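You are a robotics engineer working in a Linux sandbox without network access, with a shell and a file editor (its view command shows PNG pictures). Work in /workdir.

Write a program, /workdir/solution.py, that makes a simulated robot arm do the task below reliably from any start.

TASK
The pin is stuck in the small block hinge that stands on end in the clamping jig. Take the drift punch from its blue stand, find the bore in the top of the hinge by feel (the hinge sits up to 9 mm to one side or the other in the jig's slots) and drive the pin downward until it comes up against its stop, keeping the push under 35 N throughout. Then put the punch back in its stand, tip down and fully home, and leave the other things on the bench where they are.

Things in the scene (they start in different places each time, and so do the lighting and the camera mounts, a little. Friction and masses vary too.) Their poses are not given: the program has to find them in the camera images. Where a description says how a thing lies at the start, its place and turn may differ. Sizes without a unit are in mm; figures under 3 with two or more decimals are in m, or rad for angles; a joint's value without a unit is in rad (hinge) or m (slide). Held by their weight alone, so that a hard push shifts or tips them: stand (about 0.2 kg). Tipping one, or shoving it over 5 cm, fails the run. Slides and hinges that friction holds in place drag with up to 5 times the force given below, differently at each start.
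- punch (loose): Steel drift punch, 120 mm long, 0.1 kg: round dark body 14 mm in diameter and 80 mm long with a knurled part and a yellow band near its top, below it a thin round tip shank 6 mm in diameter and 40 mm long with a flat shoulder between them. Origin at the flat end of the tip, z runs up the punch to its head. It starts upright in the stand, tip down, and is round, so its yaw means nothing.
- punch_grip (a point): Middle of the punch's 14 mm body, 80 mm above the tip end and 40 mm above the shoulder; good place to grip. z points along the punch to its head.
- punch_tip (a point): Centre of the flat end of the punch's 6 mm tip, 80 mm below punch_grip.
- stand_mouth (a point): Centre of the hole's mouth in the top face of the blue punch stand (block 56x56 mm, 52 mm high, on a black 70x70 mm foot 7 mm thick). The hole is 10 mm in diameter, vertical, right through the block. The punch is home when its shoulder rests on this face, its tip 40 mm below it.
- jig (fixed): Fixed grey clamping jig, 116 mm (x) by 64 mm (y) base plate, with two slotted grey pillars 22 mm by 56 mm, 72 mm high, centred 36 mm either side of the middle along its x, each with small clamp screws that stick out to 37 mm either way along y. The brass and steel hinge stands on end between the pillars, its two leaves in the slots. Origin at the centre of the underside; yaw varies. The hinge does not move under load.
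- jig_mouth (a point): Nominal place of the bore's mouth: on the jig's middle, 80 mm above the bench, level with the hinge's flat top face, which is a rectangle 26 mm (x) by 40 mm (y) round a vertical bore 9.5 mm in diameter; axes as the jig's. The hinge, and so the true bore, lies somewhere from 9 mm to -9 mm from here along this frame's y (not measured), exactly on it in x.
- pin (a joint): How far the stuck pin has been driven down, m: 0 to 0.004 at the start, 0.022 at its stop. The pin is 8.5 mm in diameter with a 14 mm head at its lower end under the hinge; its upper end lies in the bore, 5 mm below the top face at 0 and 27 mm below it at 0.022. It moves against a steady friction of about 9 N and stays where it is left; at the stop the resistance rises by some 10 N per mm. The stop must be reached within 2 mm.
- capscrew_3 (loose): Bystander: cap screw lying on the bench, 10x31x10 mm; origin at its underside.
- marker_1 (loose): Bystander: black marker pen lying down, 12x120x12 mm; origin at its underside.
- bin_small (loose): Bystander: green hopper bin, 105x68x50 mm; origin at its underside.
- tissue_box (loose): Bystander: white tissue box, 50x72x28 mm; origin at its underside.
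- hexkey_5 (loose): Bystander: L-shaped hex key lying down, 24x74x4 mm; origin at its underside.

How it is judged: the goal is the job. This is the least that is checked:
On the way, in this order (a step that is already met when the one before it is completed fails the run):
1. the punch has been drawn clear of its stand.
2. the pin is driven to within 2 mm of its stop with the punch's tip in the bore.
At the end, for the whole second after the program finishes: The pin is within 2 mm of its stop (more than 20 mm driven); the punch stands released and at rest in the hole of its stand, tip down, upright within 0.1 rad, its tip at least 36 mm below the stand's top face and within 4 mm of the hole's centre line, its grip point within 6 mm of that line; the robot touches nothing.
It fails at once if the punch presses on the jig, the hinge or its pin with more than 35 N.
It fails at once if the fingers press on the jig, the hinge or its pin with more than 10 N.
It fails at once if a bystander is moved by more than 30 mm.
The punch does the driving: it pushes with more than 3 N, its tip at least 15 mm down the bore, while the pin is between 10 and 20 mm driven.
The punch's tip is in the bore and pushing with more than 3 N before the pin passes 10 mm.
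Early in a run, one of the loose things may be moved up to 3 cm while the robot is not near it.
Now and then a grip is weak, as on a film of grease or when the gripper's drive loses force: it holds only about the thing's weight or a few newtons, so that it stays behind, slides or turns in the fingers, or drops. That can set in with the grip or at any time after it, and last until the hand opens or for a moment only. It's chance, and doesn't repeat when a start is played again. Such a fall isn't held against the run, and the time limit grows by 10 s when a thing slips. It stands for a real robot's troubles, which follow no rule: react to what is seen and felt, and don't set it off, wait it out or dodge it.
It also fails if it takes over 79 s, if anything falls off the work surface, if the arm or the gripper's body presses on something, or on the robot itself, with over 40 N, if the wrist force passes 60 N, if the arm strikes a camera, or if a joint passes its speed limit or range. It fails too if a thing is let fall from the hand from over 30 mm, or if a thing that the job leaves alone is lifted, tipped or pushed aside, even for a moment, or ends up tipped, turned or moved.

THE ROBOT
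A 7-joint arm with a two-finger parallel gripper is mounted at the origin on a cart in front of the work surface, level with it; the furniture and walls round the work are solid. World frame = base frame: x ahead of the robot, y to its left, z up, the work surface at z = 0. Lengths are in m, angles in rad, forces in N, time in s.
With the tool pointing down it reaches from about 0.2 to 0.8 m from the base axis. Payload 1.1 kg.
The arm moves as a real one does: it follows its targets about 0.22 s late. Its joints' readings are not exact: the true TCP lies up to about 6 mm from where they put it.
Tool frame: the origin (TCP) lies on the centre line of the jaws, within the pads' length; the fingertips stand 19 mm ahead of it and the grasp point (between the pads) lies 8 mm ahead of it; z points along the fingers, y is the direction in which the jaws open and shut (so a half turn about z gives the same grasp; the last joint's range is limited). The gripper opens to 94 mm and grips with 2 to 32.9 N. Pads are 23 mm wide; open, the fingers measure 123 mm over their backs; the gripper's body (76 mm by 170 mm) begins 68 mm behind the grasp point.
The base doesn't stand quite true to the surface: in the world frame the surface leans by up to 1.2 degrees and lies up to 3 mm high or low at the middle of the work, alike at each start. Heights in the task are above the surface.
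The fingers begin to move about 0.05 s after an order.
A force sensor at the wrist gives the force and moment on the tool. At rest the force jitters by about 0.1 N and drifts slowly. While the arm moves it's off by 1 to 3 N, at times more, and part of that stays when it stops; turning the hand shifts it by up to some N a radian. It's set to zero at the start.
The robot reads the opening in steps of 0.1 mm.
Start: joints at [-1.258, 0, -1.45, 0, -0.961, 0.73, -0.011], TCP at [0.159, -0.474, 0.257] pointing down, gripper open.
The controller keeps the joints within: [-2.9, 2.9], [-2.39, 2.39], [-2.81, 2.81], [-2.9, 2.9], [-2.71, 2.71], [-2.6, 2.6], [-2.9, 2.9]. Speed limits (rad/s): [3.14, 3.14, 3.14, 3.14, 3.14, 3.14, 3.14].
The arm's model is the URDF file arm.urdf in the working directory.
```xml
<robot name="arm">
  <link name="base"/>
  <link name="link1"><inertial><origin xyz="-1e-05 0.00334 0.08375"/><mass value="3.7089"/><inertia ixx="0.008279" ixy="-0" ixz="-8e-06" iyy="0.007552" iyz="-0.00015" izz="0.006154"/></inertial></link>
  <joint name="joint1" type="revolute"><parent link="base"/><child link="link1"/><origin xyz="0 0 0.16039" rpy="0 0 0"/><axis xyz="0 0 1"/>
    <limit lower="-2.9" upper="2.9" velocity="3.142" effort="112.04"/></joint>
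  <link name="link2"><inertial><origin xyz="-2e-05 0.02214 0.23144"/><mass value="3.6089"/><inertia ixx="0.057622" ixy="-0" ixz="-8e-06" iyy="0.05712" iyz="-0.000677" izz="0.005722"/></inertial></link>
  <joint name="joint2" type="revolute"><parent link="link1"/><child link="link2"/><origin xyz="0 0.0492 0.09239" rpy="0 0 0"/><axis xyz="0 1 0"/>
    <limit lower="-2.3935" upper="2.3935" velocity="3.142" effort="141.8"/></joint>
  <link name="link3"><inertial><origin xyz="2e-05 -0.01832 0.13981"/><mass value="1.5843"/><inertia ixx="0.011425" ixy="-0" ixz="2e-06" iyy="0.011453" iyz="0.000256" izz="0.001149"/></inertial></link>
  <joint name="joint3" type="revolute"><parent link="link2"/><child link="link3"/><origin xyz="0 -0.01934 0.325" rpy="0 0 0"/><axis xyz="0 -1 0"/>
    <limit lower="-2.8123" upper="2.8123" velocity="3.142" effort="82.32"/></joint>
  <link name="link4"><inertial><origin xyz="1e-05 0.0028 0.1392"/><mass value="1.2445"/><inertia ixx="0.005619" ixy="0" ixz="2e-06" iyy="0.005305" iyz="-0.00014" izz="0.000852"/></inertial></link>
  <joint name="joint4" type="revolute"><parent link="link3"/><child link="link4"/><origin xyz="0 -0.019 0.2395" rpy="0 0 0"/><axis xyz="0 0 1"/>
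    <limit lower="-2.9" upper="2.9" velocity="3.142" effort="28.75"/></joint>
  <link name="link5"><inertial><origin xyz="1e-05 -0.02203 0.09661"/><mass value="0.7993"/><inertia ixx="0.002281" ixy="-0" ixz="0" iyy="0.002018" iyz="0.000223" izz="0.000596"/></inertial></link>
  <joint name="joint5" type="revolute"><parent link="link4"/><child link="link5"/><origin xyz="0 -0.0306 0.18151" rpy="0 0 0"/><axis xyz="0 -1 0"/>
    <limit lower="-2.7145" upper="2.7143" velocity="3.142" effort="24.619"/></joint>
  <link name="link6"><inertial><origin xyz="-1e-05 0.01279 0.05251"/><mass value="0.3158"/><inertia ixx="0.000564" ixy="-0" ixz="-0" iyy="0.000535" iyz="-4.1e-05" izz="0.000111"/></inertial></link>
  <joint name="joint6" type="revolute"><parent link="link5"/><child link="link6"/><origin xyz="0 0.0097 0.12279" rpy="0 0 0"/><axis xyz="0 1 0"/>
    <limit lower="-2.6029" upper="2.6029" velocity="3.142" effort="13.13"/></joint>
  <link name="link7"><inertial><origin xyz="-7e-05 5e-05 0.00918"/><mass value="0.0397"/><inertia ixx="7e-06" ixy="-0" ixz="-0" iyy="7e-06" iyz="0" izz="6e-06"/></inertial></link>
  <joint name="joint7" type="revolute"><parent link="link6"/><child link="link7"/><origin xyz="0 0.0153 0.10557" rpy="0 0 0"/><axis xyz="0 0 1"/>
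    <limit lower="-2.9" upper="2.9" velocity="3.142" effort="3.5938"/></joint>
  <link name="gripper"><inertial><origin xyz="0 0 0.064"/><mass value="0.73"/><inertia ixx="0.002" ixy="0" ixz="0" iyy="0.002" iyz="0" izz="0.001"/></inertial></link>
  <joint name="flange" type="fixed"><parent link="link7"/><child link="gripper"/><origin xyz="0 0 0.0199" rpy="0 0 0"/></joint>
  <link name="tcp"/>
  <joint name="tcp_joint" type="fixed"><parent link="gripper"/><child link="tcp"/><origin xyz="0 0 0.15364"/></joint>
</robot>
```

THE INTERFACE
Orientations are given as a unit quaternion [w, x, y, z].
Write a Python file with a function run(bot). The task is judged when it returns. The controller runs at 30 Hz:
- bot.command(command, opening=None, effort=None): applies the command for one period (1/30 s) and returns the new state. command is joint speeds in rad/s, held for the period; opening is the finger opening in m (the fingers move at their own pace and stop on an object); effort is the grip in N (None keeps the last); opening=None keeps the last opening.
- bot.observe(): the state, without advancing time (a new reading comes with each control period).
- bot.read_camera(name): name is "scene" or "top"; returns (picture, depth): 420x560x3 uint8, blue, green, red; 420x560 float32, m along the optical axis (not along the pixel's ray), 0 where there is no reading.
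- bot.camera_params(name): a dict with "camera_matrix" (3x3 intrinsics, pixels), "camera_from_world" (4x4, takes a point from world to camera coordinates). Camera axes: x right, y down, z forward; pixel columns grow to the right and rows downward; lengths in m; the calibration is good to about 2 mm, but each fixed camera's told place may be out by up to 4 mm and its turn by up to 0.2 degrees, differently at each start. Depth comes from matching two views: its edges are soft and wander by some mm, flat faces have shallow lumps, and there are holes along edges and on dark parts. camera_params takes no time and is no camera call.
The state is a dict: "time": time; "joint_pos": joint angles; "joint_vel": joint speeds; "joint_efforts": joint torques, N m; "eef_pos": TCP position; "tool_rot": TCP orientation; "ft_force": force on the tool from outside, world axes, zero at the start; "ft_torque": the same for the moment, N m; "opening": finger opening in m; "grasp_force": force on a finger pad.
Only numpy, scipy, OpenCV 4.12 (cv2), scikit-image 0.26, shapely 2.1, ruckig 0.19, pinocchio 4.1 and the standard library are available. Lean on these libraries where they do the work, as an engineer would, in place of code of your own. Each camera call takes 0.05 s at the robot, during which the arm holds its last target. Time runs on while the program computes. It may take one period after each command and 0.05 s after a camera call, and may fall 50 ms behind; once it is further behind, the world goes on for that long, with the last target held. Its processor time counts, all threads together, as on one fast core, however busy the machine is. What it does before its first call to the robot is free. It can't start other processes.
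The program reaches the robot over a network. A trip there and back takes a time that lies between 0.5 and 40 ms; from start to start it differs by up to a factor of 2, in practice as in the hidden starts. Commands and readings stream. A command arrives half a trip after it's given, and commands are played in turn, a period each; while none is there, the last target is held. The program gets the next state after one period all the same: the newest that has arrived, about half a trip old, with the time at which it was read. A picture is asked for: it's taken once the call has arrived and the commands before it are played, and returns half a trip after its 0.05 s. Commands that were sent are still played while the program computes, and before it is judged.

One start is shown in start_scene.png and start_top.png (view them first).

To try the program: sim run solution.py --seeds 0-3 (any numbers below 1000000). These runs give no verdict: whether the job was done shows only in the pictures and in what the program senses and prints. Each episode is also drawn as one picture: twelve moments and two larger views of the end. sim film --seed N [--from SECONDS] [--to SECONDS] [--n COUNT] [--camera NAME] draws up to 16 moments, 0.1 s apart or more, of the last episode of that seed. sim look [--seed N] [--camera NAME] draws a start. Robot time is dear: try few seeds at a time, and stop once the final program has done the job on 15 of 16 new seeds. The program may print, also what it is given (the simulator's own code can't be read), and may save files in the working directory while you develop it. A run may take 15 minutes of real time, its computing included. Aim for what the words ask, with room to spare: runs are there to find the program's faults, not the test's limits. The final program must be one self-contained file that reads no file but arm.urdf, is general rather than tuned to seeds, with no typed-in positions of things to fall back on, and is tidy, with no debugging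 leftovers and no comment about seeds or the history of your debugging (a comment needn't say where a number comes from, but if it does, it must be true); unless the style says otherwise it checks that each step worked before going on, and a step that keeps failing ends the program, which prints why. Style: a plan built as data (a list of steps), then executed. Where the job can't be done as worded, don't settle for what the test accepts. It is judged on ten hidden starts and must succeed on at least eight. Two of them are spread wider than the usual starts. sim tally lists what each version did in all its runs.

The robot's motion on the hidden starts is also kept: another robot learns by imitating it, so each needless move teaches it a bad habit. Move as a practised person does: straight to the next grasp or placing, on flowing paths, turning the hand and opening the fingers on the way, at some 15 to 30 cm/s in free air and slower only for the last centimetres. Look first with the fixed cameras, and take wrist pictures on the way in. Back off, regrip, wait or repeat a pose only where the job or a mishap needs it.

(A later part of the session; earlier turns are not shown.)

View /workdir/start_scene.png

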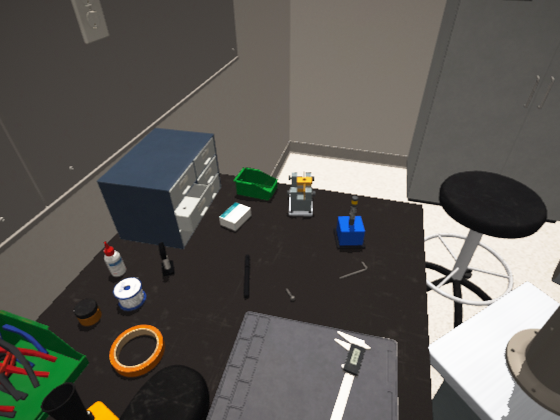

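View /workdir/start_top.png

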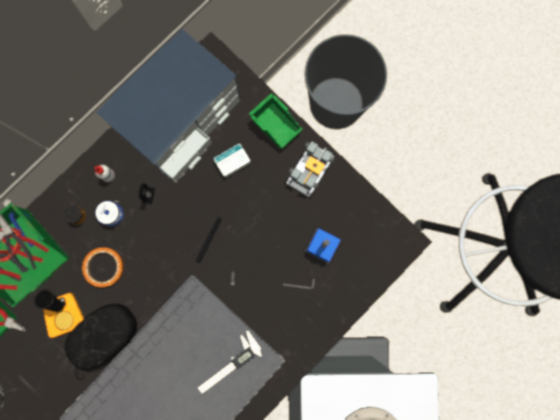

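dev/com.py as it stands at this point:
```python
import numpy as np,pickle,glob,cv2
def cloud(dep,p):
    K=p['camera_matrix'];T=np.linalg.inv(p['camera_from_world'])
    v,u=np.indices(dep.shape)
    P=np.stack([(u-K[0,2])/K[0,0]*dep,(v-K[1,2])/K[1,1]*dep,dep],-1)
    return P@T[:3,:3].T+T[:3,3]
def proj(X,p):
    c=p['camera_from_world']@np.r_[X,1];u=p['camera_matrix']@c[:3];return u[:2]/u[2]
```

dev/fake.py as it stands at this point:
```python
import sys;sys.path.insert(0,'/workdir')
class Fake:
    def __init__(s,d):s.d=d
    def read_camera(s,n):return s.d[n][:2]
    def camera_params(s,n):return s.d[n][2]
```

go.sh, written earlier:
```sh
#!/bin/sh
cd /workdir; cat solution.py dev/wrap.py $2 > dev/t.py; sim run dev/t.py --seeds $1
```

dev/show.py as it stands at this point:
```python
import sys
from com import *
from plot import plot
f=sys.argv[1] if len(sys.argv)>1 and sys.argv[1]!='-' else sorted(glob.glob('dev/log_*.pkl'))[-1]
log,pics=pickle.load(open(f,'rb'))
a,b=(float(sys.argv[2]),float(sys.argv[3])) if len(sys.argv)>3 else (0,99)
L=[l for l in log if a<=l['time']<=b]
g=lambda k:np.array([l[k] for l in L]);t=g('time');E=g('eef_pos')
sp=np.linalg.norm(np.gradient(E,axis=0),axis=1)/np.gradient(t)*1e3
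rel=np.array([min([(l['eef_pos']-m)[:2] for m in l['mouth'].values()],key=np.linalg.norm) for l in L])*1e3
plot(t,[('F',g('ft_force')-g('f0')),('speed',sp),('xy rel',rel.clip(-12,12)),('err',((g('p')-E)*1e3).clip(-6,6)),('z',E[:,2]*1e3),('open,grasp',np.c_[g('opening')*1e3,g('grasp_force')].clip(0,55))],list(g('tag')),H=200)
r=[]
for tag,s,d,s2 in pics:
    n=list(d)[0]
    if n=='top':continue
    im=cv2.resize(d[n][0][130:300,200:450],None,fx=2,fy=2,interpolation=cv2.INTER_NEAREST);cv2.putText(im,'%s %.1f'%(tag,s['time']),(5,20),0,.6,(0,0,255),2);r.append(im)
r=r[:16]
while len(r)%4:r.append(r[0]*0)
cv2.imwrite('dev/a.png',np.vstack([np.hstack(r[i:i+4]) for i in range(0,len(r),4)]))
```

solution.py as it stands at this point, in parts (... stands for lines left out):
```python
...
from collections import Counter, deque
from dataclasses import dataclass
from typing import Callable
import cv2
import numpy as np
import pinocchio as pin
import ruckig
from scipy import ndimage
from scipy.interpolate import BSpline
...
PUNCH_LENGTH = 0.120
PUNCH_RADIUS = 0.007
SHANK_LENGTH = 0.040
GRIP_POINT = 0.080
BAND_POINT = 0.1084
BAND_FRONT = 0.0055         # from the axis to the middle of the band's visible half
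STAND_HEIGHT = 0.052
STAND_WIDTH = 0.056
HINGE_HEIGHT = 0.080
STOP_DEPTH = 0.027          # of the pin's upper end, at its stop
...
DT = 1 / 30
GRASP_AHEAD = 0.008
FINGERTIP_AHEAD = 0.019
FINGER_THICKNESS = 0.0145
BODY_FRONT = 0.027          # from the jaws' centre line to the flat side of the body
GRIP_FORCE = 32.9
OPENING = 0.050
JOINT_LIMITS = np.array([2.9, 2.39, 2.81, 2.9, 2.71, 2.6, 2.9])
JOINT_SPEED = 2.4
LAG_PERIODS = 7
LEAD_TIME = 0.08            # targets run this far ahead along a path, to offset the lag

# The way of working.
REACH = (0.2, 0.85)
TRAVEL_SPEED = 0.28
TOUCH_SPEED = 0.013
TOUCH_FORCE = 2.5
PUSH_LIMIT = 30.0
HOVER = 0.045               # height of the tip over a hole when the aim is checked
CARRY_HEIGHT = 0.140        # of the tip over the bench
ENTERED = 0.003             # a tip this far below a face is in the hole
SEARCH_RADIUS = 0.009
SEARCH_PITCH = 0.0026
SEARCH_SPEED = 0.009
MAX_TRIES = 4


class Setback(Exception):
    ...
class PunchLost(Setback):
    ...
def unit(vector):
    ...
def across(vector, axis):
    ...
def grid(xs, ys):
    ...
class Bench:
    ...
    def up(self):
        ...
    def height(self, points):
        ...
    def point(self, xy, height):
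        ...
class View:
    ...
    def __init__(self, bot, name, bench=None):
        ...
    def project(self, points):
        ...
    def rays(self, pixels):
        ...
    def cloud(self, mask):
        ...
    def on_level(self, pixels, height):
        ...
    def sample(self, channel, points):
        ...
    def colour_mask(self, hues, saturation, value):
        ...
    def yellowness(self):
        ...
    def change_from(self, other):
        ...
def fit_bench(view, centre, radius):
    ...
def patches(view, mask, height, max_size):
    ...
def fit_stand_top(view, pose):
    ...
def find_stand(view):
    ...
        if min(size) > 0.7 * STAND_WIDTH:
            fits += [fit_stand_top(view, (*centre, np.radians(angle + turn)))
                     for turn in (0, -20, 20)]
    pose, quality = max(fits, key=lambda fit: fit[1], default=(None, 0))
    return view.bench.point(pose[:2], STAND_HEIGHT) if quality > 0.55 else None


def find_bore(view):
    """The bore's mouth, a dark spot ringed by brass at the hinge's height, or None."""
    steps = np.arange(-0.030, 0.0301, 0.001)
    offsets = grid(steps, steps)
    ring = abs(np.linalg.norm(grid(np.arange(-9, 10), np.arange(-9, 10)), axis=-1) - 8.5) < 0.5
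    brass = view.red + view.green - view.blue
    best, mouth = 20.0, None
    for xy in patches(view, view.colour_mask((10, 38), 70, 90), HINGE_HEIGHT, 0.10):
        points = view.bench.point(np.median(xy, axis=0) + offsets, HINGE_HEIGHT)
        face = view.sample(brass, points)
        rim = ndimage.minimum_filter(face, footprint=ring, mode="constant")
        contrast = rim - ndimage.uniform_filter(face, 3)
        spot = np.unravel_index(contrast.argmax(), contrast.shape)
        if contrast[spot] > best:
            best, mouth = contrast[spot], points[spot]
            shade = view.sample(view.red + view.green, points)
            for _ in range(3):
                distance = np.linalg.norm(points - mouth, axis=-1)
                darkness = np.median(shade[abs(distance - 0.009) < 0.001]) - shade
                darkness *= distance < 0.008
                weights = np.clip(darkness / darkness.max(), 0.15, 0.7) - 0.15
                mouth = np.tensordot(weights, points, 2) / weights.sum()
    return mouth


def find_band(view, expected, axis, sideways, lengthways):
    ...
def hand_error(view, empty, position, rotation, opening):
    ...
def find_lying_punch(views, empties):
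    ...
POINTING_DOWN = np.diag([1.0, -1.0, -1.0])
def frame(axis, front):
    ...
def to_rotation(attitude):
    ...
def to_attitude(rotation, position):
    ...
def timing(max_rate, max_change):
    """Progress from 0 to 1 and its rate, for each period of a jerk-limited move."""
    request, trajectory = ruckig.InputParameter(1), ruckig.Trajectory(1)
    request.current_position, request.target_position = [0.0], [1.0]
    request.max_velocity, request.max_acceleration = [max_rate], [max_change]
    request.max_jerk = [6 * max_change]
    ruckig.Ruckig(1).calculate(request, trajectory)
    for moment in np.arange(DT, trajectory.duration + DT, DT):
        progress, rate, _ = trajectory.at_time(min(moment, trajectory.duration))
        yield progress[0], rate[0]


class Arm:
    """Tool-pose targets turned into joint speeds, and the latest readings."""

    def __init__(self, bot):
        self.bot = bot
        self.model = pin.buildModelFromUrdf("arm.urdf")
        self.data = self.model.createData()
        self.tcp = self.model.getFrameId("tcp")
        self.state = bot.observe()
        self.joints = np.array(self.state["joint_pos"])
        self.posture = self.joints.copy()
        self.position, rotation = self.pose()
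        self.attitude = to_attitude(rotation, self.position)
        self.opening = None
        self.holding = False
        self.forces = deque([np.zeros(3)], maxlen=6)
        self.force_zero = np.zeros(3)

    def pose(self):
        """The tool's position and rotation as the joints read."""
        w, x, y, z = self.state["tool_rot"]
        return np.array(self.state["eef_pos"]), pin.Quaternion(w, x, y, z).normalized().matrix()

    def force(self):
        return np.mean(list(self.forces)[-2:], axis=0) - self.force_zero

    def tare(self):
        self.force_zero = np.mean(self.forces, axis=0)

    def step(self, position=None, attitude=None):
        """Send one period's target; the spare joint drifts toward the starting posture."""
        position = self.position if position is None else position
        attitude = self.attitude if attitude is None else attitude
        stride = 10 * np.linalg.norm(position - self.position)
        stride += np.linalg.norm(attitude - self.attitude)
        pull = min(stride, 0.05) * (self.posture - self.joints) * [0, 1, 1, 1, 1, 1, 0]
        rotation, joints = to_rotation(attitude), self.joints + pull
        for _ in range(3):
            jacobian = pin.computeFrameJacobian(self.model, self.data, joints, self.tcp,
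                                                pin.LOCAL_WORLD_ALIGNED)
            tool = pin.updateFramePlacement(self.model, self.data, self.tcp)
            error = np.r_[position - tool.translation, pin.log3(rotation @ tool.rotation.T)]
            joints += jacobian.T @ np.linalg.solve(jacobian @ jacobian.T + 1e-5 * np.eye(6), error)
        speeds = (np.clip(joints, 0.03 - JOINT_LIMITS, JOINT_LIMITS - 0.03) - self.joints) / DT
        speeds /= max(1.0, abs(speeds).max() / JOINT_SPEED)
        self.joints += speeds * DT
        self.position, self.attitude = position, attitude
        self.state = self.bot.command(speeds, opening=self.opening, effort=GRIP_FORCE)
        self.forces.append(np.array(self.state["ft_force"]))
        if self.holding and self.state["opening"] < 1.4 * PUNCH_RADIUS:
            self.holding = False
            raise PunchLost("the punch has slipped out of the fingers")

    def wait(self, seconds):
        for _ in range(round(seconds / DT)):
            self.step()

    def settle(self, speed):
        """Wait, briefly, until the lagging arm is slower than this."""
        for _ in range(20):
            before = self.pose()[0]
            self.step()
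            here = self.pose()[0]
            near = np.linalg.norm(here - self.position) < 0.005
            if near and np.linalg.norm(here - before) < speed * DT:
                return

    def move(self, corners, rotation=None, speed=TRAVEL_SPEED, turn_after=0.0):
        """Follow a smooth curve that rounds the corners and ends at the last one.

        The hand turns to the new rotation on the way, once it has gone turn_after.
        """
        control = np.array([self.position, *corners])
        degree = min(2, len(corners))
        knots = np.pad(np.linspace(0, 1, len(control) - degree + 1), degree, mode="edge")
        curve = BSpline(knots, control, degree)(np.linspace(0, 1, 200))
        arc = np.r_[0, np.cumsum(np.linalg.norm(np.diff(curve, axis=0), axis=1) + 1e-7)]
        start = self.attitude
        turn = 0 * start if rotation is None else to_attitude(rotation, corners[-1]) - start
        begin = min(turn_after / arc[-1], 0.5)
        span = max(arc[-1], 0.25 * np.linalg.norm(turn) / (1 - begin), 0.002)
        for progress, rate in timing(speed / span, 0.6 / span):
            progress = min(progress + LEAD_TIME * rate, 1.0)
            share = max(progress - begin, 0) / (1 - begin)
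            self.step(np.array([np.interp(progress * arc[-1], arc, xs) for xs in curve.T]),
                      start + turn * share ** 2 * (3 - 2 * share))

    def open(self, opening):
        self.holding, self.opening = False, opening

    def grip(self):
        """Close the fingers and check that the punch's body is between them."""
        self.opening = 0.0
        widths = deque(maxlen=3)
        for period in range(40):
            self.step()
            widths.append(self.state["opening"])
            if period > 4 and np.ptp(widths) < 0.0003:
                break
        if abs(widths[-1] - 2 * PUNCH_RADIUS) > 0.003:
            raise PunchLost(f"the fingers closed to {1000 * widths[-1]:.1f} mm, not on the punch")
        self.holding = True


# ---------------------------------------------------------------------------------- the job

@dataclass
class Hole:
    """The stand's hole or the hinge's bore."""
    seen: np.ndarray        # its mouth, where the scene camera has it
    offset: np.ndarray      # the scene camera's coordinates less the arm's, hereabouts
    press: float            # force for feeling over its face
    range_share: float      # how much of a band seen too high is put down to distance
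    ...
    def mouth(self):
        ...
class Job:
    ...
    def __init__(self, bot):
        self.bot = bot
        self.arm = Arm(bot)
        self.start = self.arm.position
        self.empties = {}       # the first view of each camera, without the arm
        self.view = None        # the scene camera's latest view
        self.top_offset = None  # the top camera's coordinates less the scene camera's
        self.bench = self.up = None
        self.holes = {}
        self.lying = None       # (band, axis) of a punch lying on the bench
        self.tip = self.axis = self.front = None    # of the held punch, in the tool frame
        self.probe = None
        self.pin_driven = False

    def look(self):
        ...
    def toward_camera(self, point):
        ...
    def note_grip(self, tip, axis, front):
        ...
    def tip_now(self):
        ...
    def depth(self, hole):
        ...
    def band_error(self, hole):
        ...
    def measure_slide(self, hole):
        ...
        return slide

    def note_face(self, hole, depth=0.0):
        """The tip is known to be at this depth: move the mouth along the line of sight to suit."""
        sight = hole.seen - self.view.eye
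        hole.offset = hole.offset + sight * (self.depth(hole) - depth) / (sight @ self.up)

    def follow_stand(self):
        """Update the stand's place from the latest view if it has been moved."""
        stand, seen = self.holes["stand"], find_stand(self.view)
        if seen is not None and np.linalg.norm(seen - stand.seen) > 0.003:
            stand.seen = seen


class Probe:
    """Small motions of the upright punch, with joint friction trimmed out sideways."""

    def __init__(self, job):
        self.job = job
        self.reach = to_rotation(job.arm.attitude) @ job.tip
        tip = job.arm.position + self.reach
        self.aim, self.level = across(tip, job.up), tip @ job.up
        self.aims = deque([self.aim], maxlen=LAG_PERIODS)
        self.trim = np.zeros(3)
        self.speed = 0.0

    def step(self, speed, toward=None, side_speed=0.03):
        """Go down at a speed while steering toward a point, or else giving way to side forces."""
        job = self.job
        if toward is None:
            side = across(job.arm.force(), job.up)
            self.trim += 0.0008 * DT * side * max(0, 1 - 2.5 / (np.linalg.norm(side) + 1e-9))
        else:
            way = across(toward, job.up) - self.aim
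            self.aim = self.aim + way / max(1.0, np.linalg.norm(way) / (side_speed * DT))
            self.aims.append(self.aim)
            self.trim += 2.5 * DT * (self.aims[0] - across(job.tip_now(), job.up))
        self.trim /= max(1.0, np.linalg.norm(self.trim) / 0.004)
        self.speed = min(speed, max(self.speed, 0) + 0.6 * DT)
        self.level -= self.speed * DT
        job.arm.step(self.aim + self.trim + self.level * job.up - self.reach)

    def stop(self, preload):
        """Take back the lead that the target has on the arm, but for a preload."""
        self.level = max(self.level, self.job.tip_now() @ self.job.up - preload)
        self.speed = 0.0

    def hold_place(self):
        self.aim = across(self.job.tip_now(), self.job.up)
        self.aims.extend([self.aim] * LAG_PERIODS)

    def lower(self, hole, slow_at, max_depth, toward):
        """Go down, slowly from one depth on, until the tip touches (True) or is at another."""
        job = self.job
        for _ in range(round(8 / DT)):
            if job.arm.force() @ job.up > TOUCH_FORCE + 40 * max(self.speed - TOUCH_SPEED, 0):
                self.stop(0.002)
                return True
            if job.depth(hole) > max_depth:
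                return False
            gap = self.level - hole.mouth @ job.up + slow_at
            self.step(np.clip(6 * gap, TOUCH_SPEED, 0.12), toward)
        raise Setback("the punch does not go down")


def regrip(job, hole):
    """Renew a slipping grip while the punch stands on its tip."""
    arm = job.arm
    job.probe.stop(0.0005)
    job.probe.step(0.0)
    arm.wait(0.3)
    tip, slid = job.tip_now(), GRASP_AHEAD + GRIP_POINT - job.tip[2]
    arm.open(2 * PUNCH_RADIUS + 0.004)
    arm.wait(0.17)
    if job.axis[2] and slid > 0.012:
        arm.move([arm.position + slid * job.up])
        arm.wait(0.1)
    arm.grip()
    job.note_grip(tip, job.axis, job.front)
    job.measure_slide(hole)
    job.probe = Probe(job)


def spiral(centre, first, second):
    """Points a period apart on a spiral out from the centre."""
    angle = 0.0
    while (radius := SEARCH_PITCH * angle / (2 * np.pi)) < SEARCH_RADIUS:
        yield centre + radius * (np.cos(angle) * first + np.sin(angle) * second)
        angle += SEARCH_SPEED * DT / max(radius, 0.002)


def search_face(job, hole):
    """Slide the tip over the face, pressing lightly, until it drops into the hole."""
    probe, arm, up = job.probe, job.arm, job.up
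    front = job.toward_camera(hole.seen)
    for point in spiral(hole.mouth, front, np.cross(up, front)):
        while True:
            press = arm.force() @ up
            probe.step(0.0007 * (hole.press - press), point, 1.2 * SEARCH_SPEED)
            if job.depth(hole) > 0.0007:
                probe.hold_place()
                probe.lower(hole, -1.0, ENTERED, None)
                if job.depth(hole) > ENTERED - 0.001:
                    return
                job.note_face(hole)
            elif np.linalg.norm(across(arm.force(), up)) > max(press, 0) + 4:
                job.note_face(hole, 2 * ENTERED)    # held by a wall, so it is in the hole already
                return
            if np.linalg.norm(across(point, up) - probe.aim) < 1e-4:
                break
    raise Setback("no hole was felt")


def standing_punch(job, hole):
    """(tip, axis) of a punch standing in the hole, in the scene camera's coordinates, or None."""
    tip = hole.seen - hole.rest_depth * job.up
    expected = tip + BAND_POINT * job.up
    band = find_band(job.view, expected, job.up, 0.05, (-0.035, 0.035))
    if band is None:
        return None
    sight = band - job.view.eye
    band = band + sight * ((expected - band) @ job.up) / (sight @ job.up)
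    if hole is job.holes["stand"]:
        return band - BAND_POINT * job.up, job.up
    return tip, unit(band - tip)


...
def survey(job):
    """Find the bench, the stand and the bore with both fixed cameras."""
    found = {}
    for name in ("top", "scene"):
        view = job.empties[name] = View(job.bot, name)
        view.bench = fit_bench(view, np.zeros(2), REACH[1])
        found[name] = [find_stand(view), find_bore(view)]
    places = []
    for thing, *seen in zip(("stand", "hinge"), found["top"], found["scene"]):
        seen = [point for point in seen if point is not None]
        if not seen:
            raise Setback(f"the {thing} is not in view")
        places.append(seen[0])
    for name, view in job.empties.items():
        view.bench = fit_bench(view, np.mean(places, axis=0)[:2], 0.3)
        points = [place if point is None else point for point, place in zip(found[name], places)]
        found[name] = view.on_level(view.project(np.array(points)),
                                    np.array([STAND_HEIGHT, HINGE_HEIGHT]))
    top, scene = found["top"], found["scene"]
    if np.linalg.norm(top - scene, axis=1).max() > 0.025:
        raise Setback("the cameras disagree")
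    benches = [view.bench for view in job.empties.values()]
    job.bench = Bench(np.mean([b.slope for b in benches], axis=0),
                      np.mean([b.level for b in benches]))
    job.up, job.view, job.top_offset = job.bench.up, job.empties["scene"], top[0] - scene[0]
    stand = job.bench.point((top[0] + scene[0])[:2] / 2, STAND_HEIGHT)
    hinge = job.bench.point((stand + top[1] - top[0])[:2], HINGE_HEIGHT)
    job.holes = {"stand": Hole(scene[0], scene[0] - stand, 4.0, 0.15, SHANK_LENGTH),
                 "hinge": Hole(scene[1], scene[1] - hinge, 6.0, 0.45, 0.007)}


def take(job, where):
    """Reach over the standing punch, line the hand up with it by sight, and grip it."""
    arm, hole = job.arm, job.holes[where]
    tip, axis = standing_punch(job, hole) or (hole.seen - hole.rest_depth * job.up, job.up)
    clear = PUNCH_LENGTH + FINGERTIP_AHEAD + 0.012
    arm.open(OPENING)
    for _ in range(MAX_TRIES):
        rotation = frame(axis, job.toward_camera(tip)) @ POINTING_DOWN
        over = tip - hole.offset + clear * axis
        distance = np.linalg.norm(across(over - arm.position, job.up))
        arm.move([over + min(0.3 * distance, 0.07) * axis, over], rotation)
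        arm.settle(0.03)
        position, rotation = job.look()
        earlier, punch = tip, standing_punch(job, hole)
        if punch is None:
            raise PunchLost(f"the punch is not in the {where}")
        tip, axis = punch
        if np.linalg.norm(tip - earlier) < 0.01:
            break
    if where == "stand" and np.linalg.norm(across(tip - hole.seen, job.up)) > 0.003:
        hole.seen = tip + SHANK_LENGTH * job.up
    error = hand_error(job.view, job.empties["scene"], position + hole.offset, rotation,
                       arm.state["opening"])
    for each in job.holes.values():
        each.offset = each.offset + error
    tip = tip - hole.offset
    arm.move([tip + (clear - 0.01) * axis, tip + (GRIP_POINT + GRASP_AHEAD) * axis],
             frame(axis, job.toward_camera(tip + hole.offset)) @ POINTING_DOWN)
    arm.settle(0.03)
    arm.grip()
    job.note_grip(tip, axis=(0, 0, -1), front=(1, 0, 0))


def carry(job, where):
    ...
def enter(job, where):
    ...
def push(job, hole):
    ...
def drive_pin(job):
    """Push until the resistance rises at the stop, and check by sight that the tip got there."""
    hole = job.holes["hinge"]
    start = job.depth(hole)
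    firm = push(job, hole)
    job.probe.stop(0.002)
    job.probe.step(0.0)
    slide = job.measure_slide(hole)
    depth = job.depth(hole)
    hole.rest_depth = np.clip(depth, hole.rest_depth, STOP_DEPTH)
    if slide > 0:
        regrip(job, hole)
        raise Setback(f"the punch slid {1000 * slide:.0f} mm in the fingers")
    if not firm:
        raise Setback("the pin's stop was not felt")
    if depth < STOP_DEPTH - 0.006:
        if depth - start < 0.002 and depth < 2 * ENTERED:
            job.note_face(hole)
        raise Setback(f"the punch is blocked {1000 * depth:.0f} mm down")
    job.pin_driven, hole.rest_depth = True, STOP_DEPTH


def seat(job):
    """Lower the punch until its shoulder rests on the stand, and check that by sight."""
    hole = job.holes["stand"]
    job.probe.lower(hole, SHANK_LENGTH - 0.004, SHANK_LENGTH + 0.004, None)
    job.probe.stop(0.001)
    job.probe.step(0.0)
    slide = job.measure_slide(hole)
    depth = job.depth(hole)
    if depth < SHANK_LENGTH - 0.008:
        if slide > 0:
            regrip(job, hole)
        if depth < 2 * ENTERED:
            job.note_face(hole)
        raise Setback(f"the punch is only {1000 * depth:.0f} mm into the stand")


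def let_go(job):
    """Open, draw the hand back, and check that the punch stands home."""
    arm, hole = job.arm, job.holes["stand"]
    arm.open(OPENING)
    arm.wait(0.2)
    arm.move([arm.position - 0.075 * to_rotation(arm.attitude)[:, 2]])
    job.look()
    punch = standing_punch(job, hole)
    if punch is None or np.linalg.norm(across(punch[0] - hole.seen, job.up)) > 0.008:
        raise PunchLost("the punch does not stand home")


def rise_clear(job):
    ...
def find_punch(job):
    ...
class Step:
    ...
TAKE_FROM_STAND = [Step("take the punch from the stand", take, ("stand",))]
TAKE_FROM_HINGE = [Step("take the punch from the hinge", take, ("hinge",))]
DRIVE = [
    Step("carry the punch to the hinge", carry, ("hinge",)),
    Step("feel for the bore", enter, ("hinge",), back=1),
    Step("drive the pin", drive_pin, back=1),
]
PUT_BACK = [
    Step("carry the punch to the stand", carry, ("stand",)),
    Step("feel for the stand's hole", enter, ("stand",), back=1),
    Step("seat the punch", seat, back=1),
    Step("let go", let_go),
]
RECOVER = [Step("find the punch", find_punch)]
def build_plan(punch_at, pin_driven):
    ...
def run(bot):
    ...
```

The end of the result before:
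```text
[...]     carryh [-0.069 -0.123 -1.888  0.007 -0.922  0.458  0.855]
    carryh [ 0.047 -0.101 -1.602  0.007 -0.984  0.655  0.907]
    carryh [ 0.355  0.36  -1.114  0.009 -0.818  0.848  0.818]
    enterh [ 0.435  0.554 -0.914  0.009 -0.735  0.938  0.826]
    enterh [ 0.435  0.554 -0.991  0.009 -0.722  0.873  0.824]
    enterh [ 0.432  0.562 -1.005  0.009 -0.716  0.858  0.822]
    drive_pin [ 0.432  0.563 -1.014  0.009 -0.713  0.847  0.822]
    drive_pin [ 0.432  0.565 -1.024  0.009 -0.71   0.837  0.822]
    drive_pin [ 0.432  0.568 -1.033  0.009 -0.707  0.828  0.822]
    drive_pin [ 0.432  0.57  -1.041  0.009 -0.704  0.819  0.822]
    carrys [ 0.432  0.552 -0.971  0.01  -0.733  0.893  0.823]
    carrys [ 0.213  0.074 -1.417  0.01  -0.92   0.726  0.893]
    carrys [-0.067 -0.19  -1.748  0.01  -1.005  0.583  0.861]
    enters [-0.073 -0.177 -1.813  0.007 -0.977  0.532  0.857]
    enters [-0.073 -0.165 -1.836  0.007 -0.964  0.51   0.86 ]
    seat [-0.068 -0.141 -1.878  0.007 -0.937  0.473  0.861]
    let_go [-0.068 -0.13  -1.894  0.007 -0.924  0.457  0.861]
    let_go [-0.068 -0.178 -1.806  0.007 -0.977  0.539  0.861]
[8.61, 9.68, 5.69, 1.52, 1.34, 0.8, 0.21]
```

```bash
cd /workdir; cat > dev/ed1.py <<'E'
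import re
s=open('solution.py').read()
def rep(a,b,n=1):
    global s
    assert s.count(a)>=1,a
    s=s.replace(a,b)
def between(a,b,new):
    global s
    i=s.index(a);j=s.index(b,i);s=s[:i]+new+s[j:]
rep("LAG_PERIODS = 7\n","""JOINT_PLAY = np.array([5.0, 5.0, 4.2, 4.0, 4.0, 2.0, 2.0]) / 1000   # friction over servo gain
SERVO_RECOVERY = 4.0        # 1/s at which the servos take up friction themselves, in free air
""")
between("SEARCH_RADIUS","MAX_TRIES","""STROKE_SPEED = 0.009
STROKES = (                 # the search for a hole: (offset from its expected place, half length)
    [(offset / 1000, 0.0045) for offset in (0, 2.6, -2.6, 5.2, -5.2)]
    + [(offset / 1000, 0.010) for offset in (1.3, -1.3, 3.9, -3.9, 7.0, -7.0, 9.6, -9.6)])
""")
rep("ENTERED = 0.003  ","ENTERED = 0.0028 ")
rep('''def find_bore(view):''','''def stand_outline(view, near):
    """Middle and area of the blue outline near a place, or None. Shadows do not shift it."""
    mask = (view.blue > 1.6 * view.red + 8) & (view.blue > view.green + 8)
    contours, _ = cv2.findContours(mask.astype(np.uint8), cv2.RETR_EXTERNAL, cv2.CHAIN_APPROX_NONE)
    outlines = []
    for contour in contours:
        moments = cv2.moments(cv2.convexHull(contour))
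        if moments["m00"] > 150:
            pixel = np.array([moments["m10"], moments["m01"]]) / moments["m00"]
            middle = view.on_level(pixel, STAND_HEIGHT / 2)
            if np.linalg.norm(middle - near) < 0.08:
                outlines.append((middle, moments["m00"]))
    return max(outlines, key=lambda outline: outline[1], default=None)


def find_bore(view):''')
between('''    def follow_stand(self):''','class Probe','''    def follow_stand(self):
        """Update the stand's place from the latest view if it has been moved."""
        stand = self.holes["stand"]
        first = stand_outline(self.empties["scene"], self.stand_at_start)
        now = stand_outline(self.view, stand.seen)
        if first and now and abs(now[1] / first[1] - 1) < 0.2:
            seen = self.stand_at_start + now[0] - first[0]
            if np.linalg.norm(seen - stand.seen) > 0.0025:
                stand.seen = seen


''')
rep("        self.holes = {}\n","        self.holes = {}\n        self.stand_at_start = None\n")
rep('''    job.holes = {"stand": Hole(scene[0], scene[0] - stand, 4.0, 0.15, SHANK_LENGTH),
                 "hinge": Hole(scene[1], scene[1] - hinge, 6.0, 0.45, 0.007)}''','''    job.stand_at_start = scene[0]
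    job.holes = {"stand": Hole(scene[0], scene[0] - stand, 0.15, SHANK_LENGTH),
                 "hinge": Hole(scene[1], scene[1] - hinge, 0.45, 0.007)}''')
rep("    press: float            # force for feeling over its face\n","")
rep("        self.posture = self.joints.copy()\n","""        self.posture, self.sent = self.joints.copy(), self.joints.copy()
        self.sense = np.zeros(7)        # which way each joint last moved, -1 to 1
        self.taken_up = np.zeros(7)     # the part of that which its servo has taken up
""")
between("    def step(self, position=None","    def wait(self",'''    def solve(self, position, attitude, relax):
        """Joints for a pose, near the present ones and relaxed toward the starting posture."""
        rotation = to_rotation(attitude)
        joints = self.joints + relax * (self.posture - self.joints) * [0, 1, 1, 1, 1, 1, 0]
        for _ in range(3):
            jacobian = pin.computeFrameJacobian(self.model, self.data, joints, self.tcp,
                                                pin.LOCAL_WORLD_ALIGNED)
            tool = pin.updateFramePlacement(self.model, self.data, self.tcp)
            error = np.r_[position - tool.translation, pin.log3(rotation @ tool.rotation.T)]
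            joints += jacobian.T @ np.linalg.solve(jacobian @ jacobian.T + 1e-5 * np.eye(6), error)
        return np.clip(joints, 0.03 - JOINT_LIMITS, JOINT_LIMITS - 0.03)

    def step(self, position=None, attitude=None, relax=0.0, assist=True):
        """Send one period's target.

        A joint that reverses would stick for some mm of tool travel, so with assist its
        target gets a head start that fades as its servo takes up the friction.
        """
        self.position = self.position if position is None else position
        self.attitude = self.attitude if attitude is None else attitude
        change = self.solve(self.position, self.attitude, relax) - self.joints
        change /= max(1.0, abs(change).max() / (JOINT_SPEED * DT))
        self.joints += change
        if assist:
            self.sense = np.clip(self.sense + np.clip(change / 0.0003, -0.7, 0.7), -1, 1)
        if self.force()[2] < 5:
            self.taken_up += SERVO_RECOVERY * DT * (self.sense - self.taken_up)
        target = self.joints + JOINT_PLAY * (self.sense - self.taken_up)
        self.state = self.bot.command((target - self.sent) / DT, self.opening, GRIP_FORCE)
        self.sent = target
        self.forces.append(np.array(self.state["ft_force"]))
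        if self.holding and self.state["opening"] < 1.4 * PUNCH_RADIUS:
            self.holding = False
            raise PunchLost("the punch has slipped out of the fingers")

''')
rep("self.bot.command((target - self.sent) / DT, self.opening, GRIP_FORCE)","self.bot.command((target - self.sent) / DT, opening=self.opening,\n                                      effort=GRIP_FORCE)")
rep("start + turn * share ** 2 * (3 - 2 * share))","start + turn * share ** 2 * (3 - 2 * share), relax=5 * rate * span * DT)")
between("class Probe","def regrip",'''class Probe:
    """Small motions of the upright punch, steered by its tip."""

    def __init__(self, job):
        self.job = job
        self.tip = job.arm.position + to_rotation(job.arm.attitude) @ job.tip    # the target
        self.reach = job.tip.copy()
        self.speed = 0.0

    def step(self, speed, sideways=0.0, assist=True):
        """Go down at a speed and sideways by a step; the hand turns along with the base."""
        arm = self.job.arm
        self.speed = min(speed, max(self.speed, 0) + 0.6 * DT)
        before, self.tip = self.tip, self.tip + sideways - self.speed * DT * self.job.up
        swing = np.angle(complex(*self.tip[:2]) / complex(*before[:2]))
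        attitude = arm.attitude + [0, 0, swing]
        arm.step(self.tip - to_rotation(attitude) @ self.reach, attitude,
                 assist=assist and speed > 0)

    def stop(self, preload):
        """Take back the lead that the target has on the arm, but for a preload."""
        lead = (self.job.tip_now() - self.tip) @ self.job.up
        self.step(0.0, max(lead - preload, 0) * self.job.up)

    def lower(self, hole, slow_at, max_depth, toward=None):
        """Go down, slowly from one depth on, until the tip touches (True) or is at another.

        On the way it is steered over the point given, and its drift from there trimmed out.
        """
        job, up = self.job, self.job.up
        trim, outward = 0.0, unit(across(hole.mouth, up))
        for _ in range(round(8 / DT)):
            if job.arm.force() @ up > TOUCH_FORCE + 40 * max(self.speed - TOUCH_SPEED, 0):
                self.stop(0.003)
                return True
            if job.depth(hole) > max_depth:
                return False
            gap = (self.tip - hole.mouth) @ up + slow_at
            way = np.zeros(3)
            if toward is not None:
                if gap < 0.005:
                    trim += 2 * DT * np.clip((toward - job.tip_now()) @ outward, -0.001, 0.001)
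                way = across(toward - self.tip, up) + trim * outward
                way /= max(1.0, np.linalg.norm(way) / (0.03 * DT))
            self.step(np.clip(6 * gap, TOUCH_SPEED, 0.12), way)
        raise Setback("the punch does not go down")

    def stroke(self, hole, end):
        """Slide the pressed tip toward a point on the face; True if it drops into the hole."""
        job, up = self.job, self.job.up
        direction, face = unit(across(end - job.tip_now(), up)), job.depth(hole)
        for _ in range(round(4 / DT)):
            press = job.arm.force() @ up
            if press < 1.5 or job.depth(hole) > face + 0.0006:
                self.step(0.0, direction * ((job.tip_now() - self.tip) @ direction))
                self.lower(hole, -1.0, ENTERED + 0.001)
                if job.depth(hole) > ENTERED:
                    return True
                face = job.depth(hole)
            elif (end - job.tip_now()) @ direction < 0 or -job.arm.force() @ direction > 8:
                break
            self.step(max(0.001 * (7 - press), 1e-6), STROKE_SPEED * DT * direction)
        return False


''')
rep("""    job.probe.stop(0.0005)
    job.probe.step(0.0)
    arm.wait(0.3)""","""    job.probe.stop(0.0005)
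    arm.wait(0.2)""")
rep("""    arm.open(2 * PUNCH_RADIUS + 0.004)
    arm.wait(0.17)
    if job.axis[2] and slid > 0.012:""","""    arm.open(2 * PUNCH_RADIUS + 0.006)
    arm.wait(0.17)
    if job.axis[2] and slid > 0.012:""")
between("def spiral","def standing_punch",'''def search_face(job, hole):
    """Feel over the face in strokes until the tip drops into the hole.

    The strokes run round the arm's base, so that the joints that press need not move.
    """
    arm, up = job.arm, job.up
    outward = unit(across(hole.mouth, up))
    for offset, half_length in STROKES:
        middle = hole.mouth + offset * outward
        half = half_length * np.cross(up, outward)
        half *= np.sign((middle - job.tip_now()) @ half) or 1
        reach = to_rotation(arm.attitude) @ job.tip
        arm.move([arm.position + 0.012 * up, middle - half + 0.009 * up - reach])
        job.probe = Probe(job)
        job.probe.lower(hole, -0.005, ENTERED + 0.001, middle - half)
        if job.depth(hole) > ENTERED:
            return
        if job.depth(hole) < -0.002:
            job.measure_slide(hole)
            job.note_face(hole)
            raise Setback("the face is higher than it seemed")
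        if job.probe.stroke(hole, middle + half):
            return
    raise Setback("no hole was felt")


''')
rep("""    job.probe.stop(0.002)
    job.probe.step(0.0)
""","""    job.probe.stop(0.003)
""")
rep("""SHANK_LENGTH + 0.004, None)
    job.probe.stop(0.001)
    job.probe.step(0.0)
""","""SHANK_LENGTH + 0.004)
    job.probe.stop(0.001)
""")
rep(", assist=True):\n        \"\"\"Go down at","):\n        \"\"\"Go down at")
rep("""        arm.step(self.tip - to_rotation(attitude) @ self.reach, attitude,
                 assist=assist and speed > 0)""","""        arm.step(self.tip - to_rotation(attitude) @ self.reach, attitude, assist=speed > 0)""")
rep("""    job.look()
    punch = standing_punch(job, hole)
    if punch is None or np.linalg.norm(across(punch[0] - hole.seen, job.up)) > 0.008:""","""    job.look()
    job.follow_stand()
    punch = standing_punch(job, hole)
    if punch is None or np.linalg.norm(across(punch[0] - hole.seen, job.up)) > 0.01:""")
open('solution.py','w').write(s)
E
python dev/ed1.py; cat > dev/v10.py <<'E'
from com import *
from fake import *
from solution import *
import sys
np.set_printoptions(suppress=True,precision=1)
for f in sorted(glob.glob('dev/log_*.pkl'))[-int(sys.argv[1]):]:
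    log,pics=pickle.load(open(f,'rb'));P=[p for p in pics if 'scene' in p[2]]
    v=View(Fake(P[0][2]),'scene');v.bench=b=fit_bench(v,np.array([.5,.15]),.3);S=find_stand(v);o=stand_outline(v,S);r=[]
    for p in P[1:]:
        n=stand_outline(View(Fake(p[2]),'scene',b),S);r.append('%s %s %.2f'%(p[0],(n[0]-o[0])[:2]*1e3,n[1]/o[1]))
    print(' | '.join(r))
E
python dev/v10.py 2
cat > dev/miss.py <<'E'
_c=carry
def carry2(job,w):
    _c(job,w);h=job.holes[w];o=unit(across(h.mouth,job.up))
    h.offset=h.offset+(0.003*o+.002*np.cross(job.up,o) if w=='hinge' else .0035*np.cross(job.up,o))
carry2.__name__='carry'
for L in(DRIVE,PUT_BACK):L[0].action=carry2
E
dev/go.sh 3; dev/go.sh 4 dev/miss.py; python dev/show.py
```

View /workdir/dev/p.png

```text
takes [0.1 0. ] 1.00 | carryh [-3.9  0.3] 1.01 | drive_pin [-3.9  0.3] 1.01 | carrys [-4.   0.3] 1.01 | seat [-5.5  3.2] 0.95 | let_go [-4.   0.3] 1.01
takes [-0.1 -0.1] 1.01 | carryh [-3.   0.7] 0.99 | drive_pin [-2.6  0.3] 1.00 | carrys [-2.5  0.1] 1.01 | enters [-2.5  0.3] 1.01 | seat [-9.7  1. ] 0.94 | let_go [-7.  -2.2] 1.01 | find_punch [-7.  -2.2] 1.01
seed 3: ran (19.28 s, 0.12 s of it while the program computed)
  peaks (forces smoothed over 0.04 s; joint_speed as a share of its limit): {'wrist_N': 20.47, 'joint_speed': 0.22}
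  printed:
    The pin is at its stop and the punch is home.
    hand[-5.   0.3] | takes@4.4  | band[-1.1 -2.1] | carryh@6.5  | enterh@8.2 [ 0.1 -0.  -4.2] F1/2 | band[0.  0.5] | drive_pin@11.6 [ -1.6  -1.5 -26.4] F12/22 | band[-0.1 -0.8] | carrys@13.7  | enters@15.4 [ 0.1 -0.  -3.8] F1/2 | band[ 0.4 -0.1] | seat@16.7 [ -0.1  -0.4 -39.6] F1/8 | let_go@17.9  log_1799219909324968.pkl mingrip 4
seed 3 drawn, picture: /workdir/pics/film_10_3.png
1 run
seed 4: ran (37.79 s, 0.82 s of it while the program computed)
  peaks (forces smoothed over 0.04 s; joint_speed as a share of its limit): {'wrist_N': 21.96, 'joint_speed': 0.21}
  printed:
    The pin is at its stop and the punch is home.
    hand[-1.9 -2.7] | takes@4.8  | band[-4.3  0.9] | carryh@7.1  | band[3.7 0.3] | SEARCH | enterh@11.4 [-3.9  4.  -3.9] F1/10 | band[ 3.8 -0.6] | drive_pin@15.4 [ -5.4   2.3 -27.3] F14/24 | band[-1.4  0.2] | carrys@17.6  | band[2.6 1.7] | SEARCH | enters@33.9 [-0.   8.3 -4.2] F3/13 | band[2.9 1.9] | seat@35.2 [  0.9   6.6 -39.9] F1/8 | let_go@36.4  log_1799219971358405.pkl mingrip 33
seed 4 drawn, picture: /workdir/pics/film_11_4.png
1 run
```

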